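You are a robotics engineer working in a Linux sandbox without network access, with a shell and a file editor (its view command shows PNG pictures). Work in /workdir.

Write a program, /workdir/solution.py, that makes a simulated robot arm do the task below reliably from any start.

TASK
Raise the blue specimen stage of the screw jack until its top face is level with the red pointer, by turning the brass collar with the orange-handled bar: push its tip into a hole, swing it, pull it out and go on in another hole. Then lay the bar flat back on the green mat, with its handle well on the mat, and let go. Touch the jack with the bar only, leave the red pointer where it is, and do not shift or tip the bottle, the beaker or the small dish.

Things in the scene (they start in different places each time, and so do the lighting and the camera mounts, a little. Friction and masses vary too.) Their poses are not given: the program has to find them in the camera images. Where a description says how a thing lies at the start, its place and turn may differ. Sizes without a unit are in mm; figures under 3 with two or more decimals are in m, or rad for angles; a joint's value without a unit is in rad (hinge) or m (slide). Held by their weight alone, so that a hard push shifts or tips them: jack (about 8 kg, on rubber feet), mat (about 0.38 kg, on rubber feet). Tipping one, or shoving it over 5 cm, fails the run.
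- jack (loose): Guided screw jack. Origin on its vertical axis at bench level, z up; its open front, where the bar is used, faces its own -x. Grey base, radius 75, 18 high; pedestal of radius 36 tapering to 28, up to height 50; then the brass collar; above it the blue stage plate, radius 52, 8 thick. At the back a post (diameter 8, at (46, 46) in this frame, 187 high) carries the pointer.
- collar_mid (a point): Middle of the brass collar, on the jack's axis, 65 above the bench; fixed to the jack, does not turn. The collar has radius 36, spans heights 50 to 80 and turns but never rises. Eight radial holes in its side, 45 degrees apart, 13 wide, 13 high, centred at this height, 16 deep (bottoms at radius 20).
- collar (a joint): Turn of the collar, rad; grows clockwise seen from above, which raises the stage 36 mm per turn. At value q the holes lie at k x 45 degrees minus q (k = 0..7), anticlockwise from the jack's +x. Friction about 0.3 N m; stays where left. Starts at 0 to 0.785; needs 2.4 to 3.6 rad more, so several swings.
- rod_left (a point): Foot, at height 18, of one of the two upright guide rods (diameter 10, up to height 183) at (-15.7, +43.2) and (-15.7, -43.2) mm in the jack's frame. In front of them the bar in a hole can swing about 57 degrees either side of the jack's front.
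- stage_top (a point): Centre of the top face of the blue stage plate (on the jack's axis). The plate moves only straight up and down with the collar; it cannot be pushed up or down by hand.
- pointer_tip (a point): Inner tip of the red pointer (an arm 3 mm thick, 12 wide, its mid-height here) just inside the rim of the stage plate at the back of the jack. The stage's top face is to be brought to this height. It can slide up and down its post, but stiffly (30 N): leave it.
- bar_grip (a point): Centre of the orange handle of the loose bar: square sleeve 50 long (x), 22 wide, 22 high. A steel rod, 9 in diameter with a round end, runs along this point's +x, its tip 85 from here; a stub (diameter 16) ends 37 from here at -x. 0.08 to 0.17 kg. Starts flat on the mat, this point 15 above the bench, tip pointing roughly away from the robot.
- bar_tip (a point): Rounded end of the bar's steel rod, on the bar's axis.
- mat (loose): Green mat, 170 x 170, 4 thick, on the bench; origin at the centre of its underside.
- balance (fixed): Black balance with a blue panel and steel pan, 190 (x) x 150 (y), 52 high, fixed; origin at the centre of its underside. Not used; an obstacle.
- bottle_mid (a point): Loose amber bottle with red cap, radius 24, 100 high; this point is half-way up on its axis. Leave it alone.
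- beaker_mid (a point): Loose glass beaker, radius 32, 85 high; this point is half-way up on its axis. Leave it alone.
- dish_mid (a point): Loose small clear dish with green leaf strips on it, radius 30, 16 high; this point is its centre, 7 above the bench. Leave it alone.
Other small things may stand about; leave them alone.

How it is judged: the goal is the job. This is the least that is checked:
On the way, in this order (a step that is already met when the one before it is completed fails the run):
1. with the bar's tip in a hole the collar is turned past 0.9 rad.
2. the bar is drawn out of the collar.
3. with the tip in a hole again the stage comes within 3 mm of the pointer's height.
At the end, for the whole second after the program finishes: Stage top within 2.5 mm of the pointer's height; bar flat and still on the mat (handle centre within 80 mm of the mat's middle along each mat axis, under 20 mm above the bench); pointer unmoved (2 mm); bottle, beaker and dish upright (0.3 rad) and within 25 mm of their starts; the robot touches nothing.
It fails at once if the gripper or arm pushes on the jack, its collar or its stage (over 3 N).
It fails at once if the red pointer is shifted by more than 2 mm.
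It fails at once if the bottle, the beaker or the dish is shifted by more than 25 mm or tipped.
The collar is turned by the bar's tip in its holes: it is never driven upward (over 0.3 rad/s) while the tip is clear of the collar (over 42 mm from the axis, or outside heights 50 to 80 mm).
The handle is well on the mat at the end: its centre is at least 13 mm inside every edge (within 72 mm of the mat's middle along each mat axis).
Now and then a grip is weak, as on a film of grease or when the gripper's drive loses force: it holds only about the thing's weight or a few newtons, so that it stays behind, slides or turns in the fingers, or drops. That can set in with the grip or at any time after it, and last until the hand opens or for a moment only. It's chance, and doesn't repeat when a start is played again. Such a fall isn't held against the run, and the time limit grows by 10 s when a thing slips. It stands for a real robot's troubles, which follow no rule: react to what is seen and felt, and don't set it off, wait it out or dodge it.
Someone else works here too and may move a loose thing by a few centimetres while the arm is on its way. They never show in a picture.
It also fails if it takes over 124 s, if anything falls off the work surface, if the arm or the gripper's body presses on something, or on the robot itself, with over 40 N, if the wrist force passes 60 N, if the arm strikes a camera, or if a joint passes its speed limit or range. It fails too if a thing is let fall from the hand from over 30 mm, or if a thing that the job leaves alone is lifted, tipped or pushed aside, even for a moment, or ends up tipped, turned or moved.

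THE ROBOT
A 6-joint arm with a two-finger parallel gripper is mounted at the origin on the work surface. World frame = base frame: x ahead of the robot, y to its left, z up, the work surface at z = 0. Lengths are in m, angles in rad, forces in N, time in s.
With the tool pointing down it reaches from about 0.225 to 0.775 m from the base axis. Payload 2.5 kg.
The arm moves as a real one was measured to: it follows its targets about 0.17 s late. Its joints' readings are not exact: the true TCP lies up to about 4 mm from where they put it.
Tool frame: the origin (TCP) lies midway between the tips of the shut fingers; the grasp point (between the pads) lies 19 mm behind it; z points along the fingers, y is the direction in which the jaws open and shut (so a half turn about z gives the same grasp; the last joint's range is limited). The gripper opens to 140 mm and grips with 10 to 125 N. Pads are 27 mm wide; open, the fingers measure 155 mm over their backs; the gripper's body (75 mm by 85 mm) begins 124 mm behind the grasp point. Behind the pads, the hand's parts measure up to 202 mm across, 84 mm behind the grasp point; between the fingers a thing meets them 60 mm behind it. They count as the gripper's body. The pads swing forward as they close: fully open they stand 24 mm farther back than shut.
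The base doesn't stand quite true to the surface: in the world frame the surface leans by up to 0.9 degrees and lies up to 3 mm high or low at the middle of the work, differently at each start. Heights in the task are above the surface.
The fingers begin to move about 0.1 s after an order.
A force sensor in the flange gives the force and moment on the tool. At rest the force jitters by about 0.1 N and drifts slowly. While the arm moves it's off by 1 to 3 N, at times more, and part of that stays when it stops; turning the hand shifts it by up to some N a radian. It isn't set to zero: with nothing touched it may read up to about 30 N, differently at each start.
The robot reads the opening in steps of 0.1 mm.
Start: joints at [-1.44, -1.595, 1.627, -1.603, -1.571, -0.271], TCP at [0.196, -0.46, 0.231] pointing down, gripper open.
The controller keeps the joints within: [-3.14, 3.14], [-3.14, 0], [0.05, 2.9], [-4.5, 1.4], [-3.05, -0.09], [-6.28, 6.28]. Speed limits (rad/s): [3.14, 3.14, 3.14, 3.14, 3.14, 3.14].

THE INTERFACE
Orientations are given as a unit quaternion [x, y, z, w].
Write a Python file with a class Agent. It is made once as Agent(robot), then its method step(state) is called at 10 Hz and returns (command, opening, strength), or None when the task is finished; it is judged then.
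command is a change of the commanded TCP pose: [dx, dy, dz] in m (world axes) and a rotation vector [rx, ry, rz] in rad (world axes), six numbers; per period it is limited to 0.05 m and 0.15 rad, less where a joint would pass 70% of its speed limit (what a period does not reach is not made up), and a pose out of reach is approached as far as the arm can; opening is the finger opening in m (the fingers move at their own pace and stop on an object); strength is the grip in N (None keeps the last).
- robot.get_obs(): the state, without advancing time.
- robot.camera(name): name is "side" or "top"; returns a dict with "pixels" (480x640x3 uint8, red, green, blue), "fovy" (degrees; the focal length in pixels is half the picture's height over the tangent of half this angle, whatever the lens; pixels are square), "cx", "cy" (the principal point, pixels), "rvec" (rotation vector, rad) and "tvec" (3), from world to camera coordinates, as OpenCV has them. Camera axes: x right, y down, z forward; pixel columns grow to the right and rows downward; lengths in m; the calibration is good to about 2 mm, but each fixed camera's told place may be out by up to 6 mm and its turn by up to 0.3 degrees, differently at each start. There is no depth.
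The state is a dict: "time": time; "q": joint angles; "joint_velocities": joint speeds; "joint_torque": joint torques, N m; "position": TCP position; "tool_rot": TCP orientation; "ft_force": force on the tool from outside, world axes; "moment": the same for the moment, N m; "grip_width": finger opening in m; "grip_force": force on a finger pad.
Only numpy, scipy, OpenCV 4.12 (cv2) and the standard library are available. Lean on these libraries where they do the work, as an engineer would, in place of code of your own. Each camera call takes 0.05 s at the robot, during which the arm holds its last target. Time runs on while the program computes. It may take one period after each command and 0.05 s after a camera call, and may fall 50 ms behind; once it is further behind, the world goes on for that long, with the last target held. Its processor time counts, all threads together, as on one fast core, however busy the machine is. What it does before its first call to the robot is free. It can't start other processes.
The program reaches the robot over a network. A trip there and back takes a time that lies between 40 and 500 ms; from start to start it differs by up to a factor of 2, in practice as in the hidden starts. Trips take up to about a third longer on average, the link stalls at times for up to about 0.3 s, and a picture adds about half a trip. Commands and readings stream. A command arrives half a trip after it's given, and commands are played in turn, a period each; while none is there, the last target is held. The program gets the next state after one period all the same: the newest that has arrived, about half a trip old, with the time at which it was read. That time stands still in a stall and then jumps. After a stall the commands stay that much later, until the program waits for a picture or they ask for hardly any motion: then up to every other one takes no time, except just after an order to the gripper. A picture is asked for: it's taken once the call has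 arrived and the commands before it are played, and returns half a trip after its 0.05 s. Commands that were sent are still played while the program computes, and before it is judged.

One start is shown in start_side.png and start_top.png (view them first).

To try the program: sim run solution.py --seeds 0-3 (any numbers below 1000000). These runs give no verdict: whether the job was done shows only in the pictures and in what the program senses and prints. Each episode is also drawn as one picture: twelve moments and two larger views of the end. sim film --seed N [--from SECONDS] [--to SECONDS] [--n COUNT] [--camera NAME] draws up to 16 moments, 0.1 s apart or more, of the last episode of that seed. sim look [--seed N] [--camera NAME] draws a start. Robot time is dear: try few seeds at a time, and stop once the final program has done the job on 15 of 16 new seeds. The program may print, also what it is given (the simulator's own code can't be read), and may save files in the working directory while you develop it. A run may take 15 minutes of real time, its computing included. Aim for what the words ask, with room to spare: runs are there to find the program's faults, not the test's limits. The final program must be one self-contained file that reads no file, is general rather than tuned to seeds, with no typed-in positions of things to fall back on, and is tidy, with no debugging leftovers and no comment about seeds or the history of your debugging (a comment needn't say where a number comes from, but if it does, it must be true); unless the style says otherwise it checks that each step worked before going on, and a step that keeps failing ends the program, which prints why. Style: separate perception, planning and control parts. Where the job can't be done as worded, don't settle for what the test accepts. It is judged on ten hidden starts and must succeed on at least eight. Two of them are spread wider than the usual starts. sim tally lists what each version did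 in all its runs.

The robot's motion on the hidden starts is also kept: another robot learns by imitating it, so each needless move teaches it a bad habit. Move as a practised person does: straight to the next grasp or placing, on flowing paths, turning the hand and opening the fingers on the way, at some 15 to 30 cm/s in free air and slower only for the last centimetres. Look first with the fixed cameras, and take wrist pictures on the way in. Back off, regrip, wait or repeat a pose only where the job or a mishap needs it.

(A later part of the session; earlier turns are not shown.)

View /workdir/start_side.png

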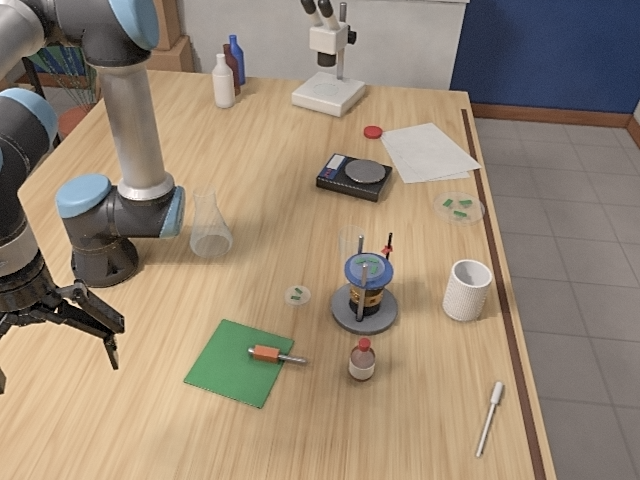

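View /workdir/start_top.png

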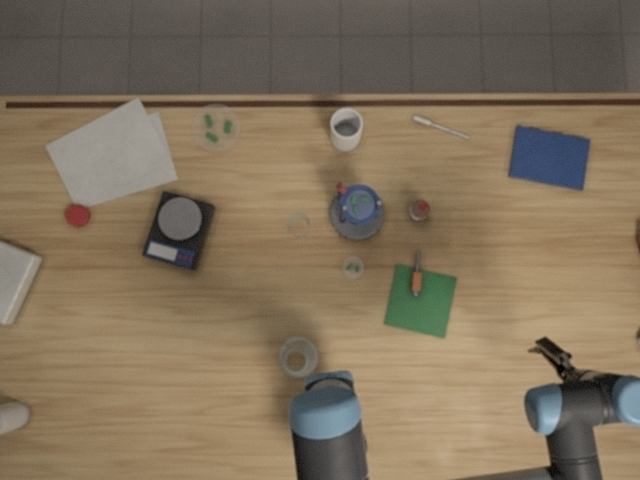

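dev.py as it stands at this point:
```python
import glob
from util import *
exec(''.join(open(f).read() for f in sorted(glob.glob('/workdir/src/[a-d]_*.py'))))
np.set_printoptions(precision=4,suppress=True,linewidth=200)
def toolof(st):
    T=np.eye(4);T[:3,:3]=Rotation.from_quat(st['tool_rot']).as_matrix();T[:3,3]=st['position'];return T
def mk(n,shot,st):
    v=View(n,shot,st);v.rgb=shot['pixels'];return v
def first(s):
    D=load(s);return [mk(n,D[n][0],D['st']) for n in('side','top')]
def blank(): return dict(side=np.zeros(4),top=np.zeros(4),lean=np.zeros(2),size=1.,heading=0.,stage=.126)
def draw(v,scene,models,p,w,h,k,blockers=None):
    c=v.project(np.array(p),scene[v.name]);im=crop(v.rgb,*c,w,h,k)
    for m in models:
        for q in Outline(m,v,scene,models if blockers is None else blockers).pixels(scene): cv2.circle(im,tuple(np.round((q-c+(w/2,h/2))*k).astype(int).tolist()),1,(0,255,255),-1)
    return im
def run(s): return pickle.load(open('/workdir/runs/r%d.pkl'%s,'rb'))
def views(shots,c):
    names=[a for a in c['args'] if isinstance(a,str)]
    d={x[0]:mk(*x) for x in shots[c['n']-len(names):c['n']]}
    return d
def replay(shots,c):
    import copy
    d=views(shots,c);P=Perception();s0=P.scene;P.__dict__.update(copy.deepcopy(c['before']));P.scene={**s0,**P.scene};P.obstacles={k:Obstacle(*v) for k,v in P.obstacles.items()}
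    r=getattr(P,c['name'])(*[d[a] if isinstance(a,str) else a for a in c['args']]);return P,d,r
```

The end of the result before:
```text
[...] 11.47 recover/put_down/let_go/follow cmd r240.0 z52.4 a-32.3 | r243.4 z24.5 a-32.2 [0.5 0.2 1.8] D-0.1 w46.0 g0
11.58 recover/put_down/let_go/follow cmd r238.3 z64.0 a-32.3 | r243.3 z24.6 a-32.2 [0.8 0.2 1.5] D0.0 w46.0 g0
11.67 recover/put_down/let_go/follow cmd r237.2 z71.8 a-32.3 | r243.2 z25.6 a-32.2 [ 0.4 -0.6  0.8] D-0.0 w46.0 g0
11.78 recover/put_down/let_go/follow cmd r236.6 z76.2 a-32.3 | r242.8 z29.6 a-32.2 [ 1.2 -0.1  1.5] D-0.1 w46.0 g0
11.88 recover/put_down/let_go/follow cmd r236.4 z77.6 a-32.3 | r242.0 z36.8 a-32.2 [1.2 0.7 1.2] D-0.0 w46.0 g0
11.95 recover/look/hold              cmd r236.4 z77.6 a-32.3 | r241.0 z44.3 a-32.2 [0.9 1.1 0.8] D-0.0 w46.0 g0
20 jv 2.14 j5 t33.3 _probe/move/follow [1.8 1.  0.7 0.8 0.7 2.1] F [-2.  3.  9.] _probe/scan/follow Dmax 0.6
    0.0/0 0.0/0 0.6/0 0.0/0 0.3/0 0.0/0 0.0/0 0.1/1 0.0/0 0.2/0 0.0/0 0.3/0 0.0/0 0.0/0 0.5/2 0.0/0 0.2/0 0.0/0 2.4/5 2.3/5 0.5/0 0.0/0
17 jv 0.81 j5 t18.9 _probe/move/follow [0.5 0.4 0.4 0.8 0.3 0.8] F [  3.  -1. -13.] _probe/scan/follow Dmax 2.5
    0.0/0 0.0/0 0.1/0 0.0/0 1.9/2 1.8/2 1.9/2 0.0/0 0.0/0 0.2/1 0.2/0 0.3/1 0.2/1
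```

```bash
cd /workdir && sim look --seed 18 | tail -2; cat > t30.py <<'E'
from dev import *
a=[]
for s in list(range(16))+[16,17,19,20,21]:
    v=first(s)[0] if s<16 else mk(*run(s)[1][0])
    im=v.rgb[90:480,60:540].copy();cv2.putText(im,str(s),(5,25),0,.9,(255,255,0),2);a.append(im)
save('z.png',grid(a[:12],4));save('z2.png',grid(a[12:],4))
E
python3 t30.py
```

View /workdir/z.png

View /workdir/z2.png

```text
picture: /workdir/pics/look_3.png
```

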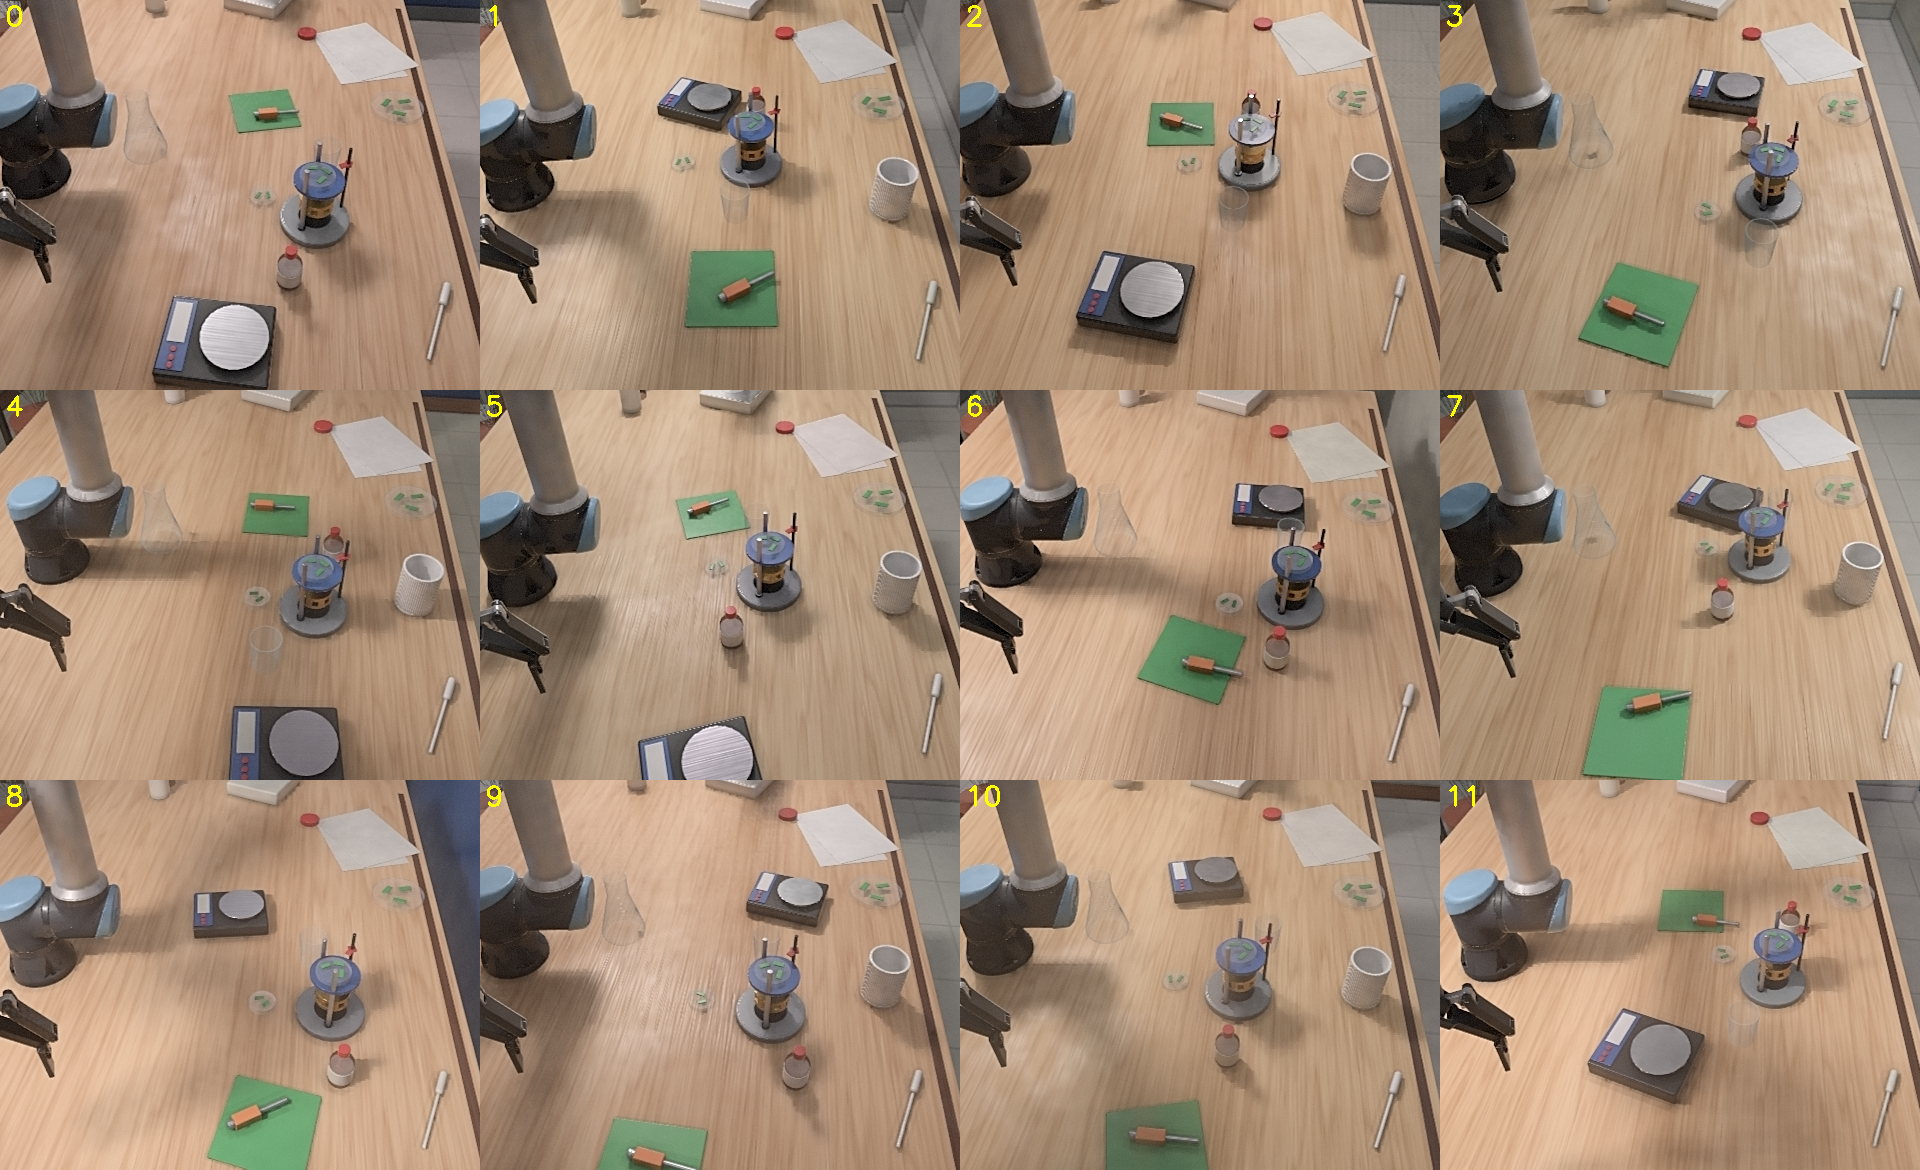

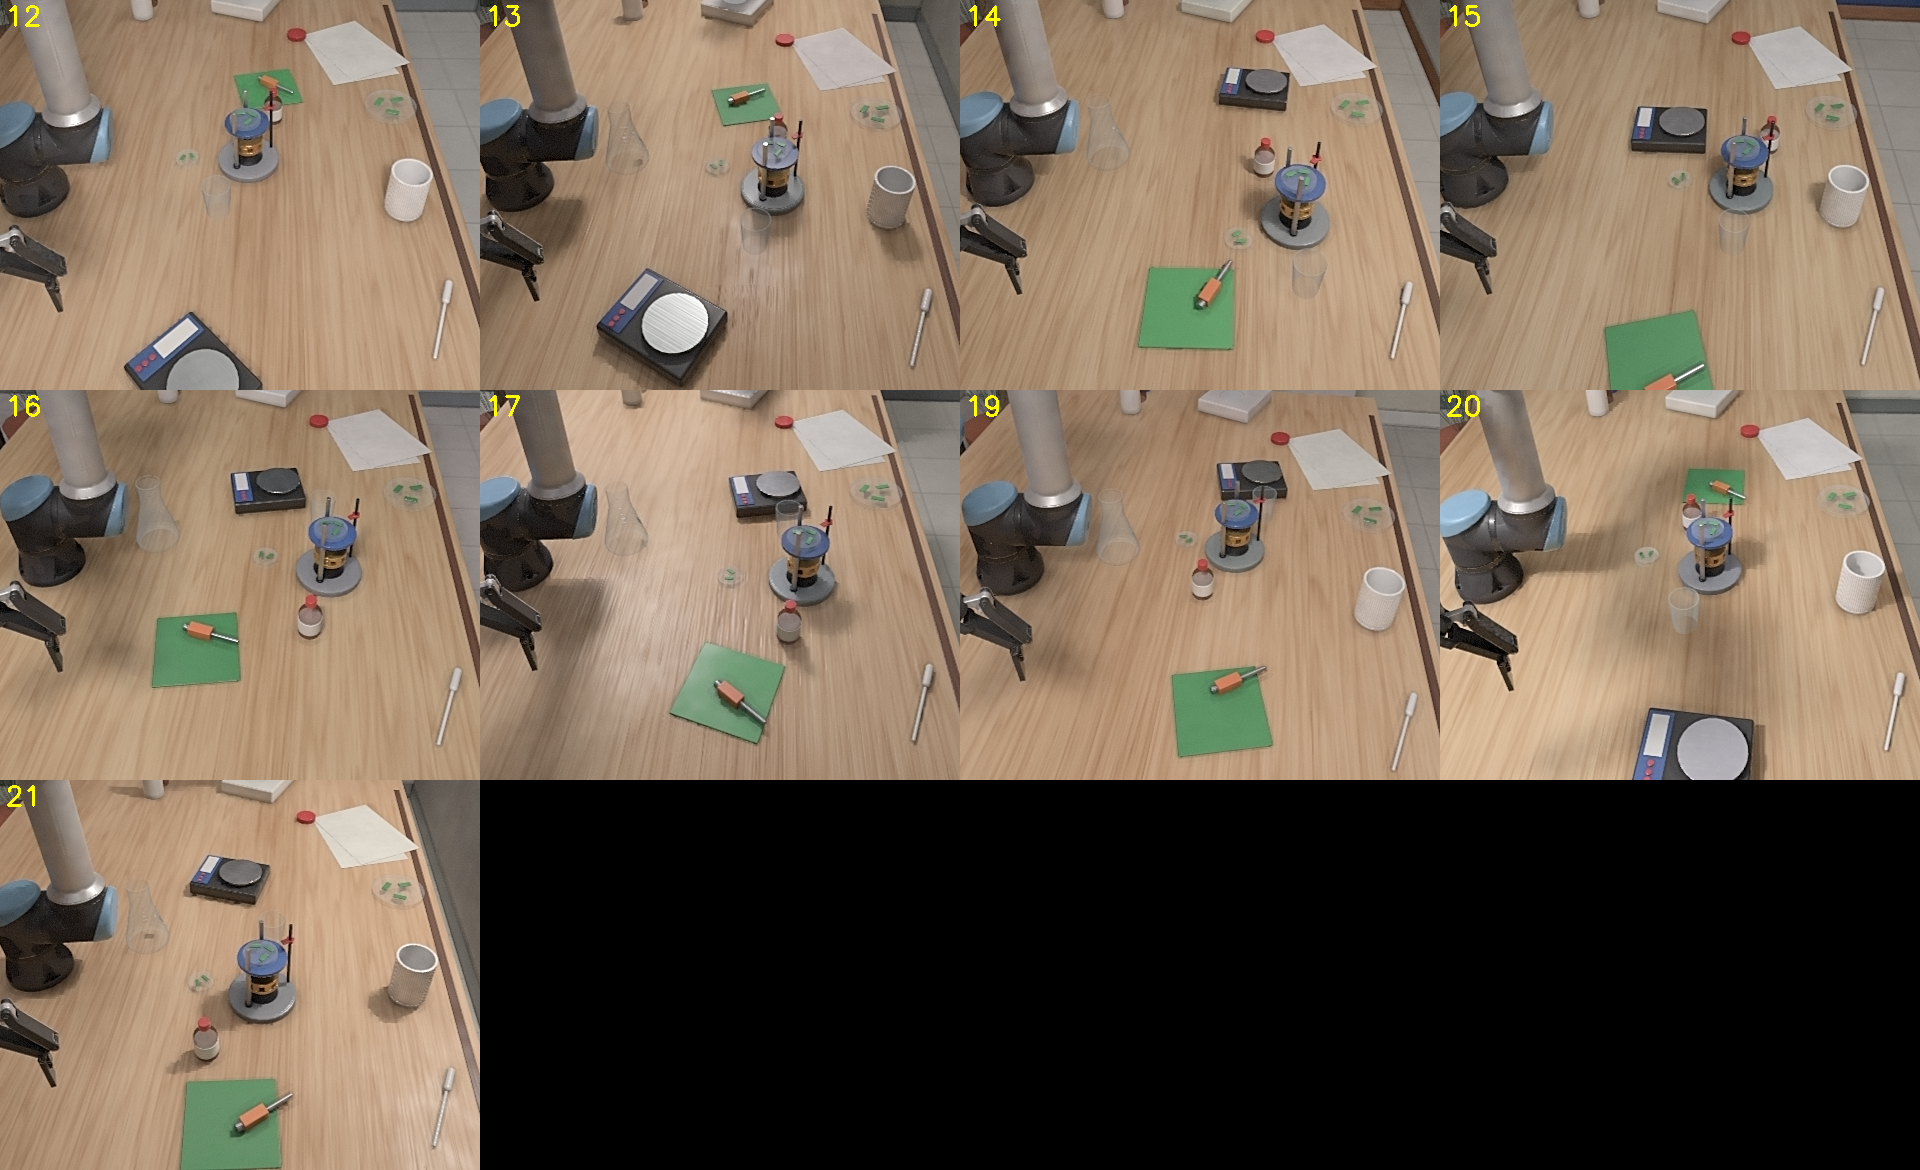

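```bash
cd /workdir && cat > t31.py <<'E'
from dev import *
a=[]
for s in (16,17,21):
    sh=run(s)[1]
    for x in sh[:2]:
        v=mk(*x);M=Model(lambda v:[Cylinder(.045,(0,.02),(.22,.09)),Cylinder(.018,(.13,.15),(.22,.09))],lambda s,v:np.eye(4))
        a.append(draw(v,Perception().scene,(M,),(.22,.09,.07),100,110,4))
save('z.png',grid(a,6))
E
python3 t31.py
cat > t32.py <<'E'
from dev import *
import sys
def truth(s):
    log,shots,calls=run(s);L=[l for l in log if 'scan' in l['tag']];t=L[0]['target'];t=[l for l in log if l['tag']=='_probe/hold'][-1]['target']
    left=along(t[3]+np.pi/2);P=np.array([l['position'] for l in L])-t[:3];z=P[:,2]*1e3;y=P@left*1e3
    Fz=np.array([l['F'][2] for l in L]);Fy=-np.array([l['drag'] for l in L])
    return t,z,Fz,y,Fy
if __name__=='__main__':
  im=np.full((600,1800,3),255,np.uint8)
  for i,s in enumerate(map(int,sys.argv[1:])):
    t,z,Fz,y,Fy=truth(s)
    for r,(u,f) in enumerate(((z,Fz),(y,Fy))):
        o=np.array([150+300*i,150+300*r]);cv2.polylines(im,[(o+np.c_[u*22,-f*8]).astype(np.int32)],False,(200,0,0),1)
        for k in range(-6,7): cv2.line(im,(int(o[0]+22*k),int(o[1]-3-8*(k==0))),(int(o[0]+22*k),int(o[1]+3)),(0,0,0))
    cv2.putText(im,str(s),(300*i+5,20),0,.7,(0,0,0))
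  cv2.imwrite('z2.png',im)
E
python3 t32.py 15 16 17 19 20 21
```

View /workdir/z.png

View /workdir/z2.png

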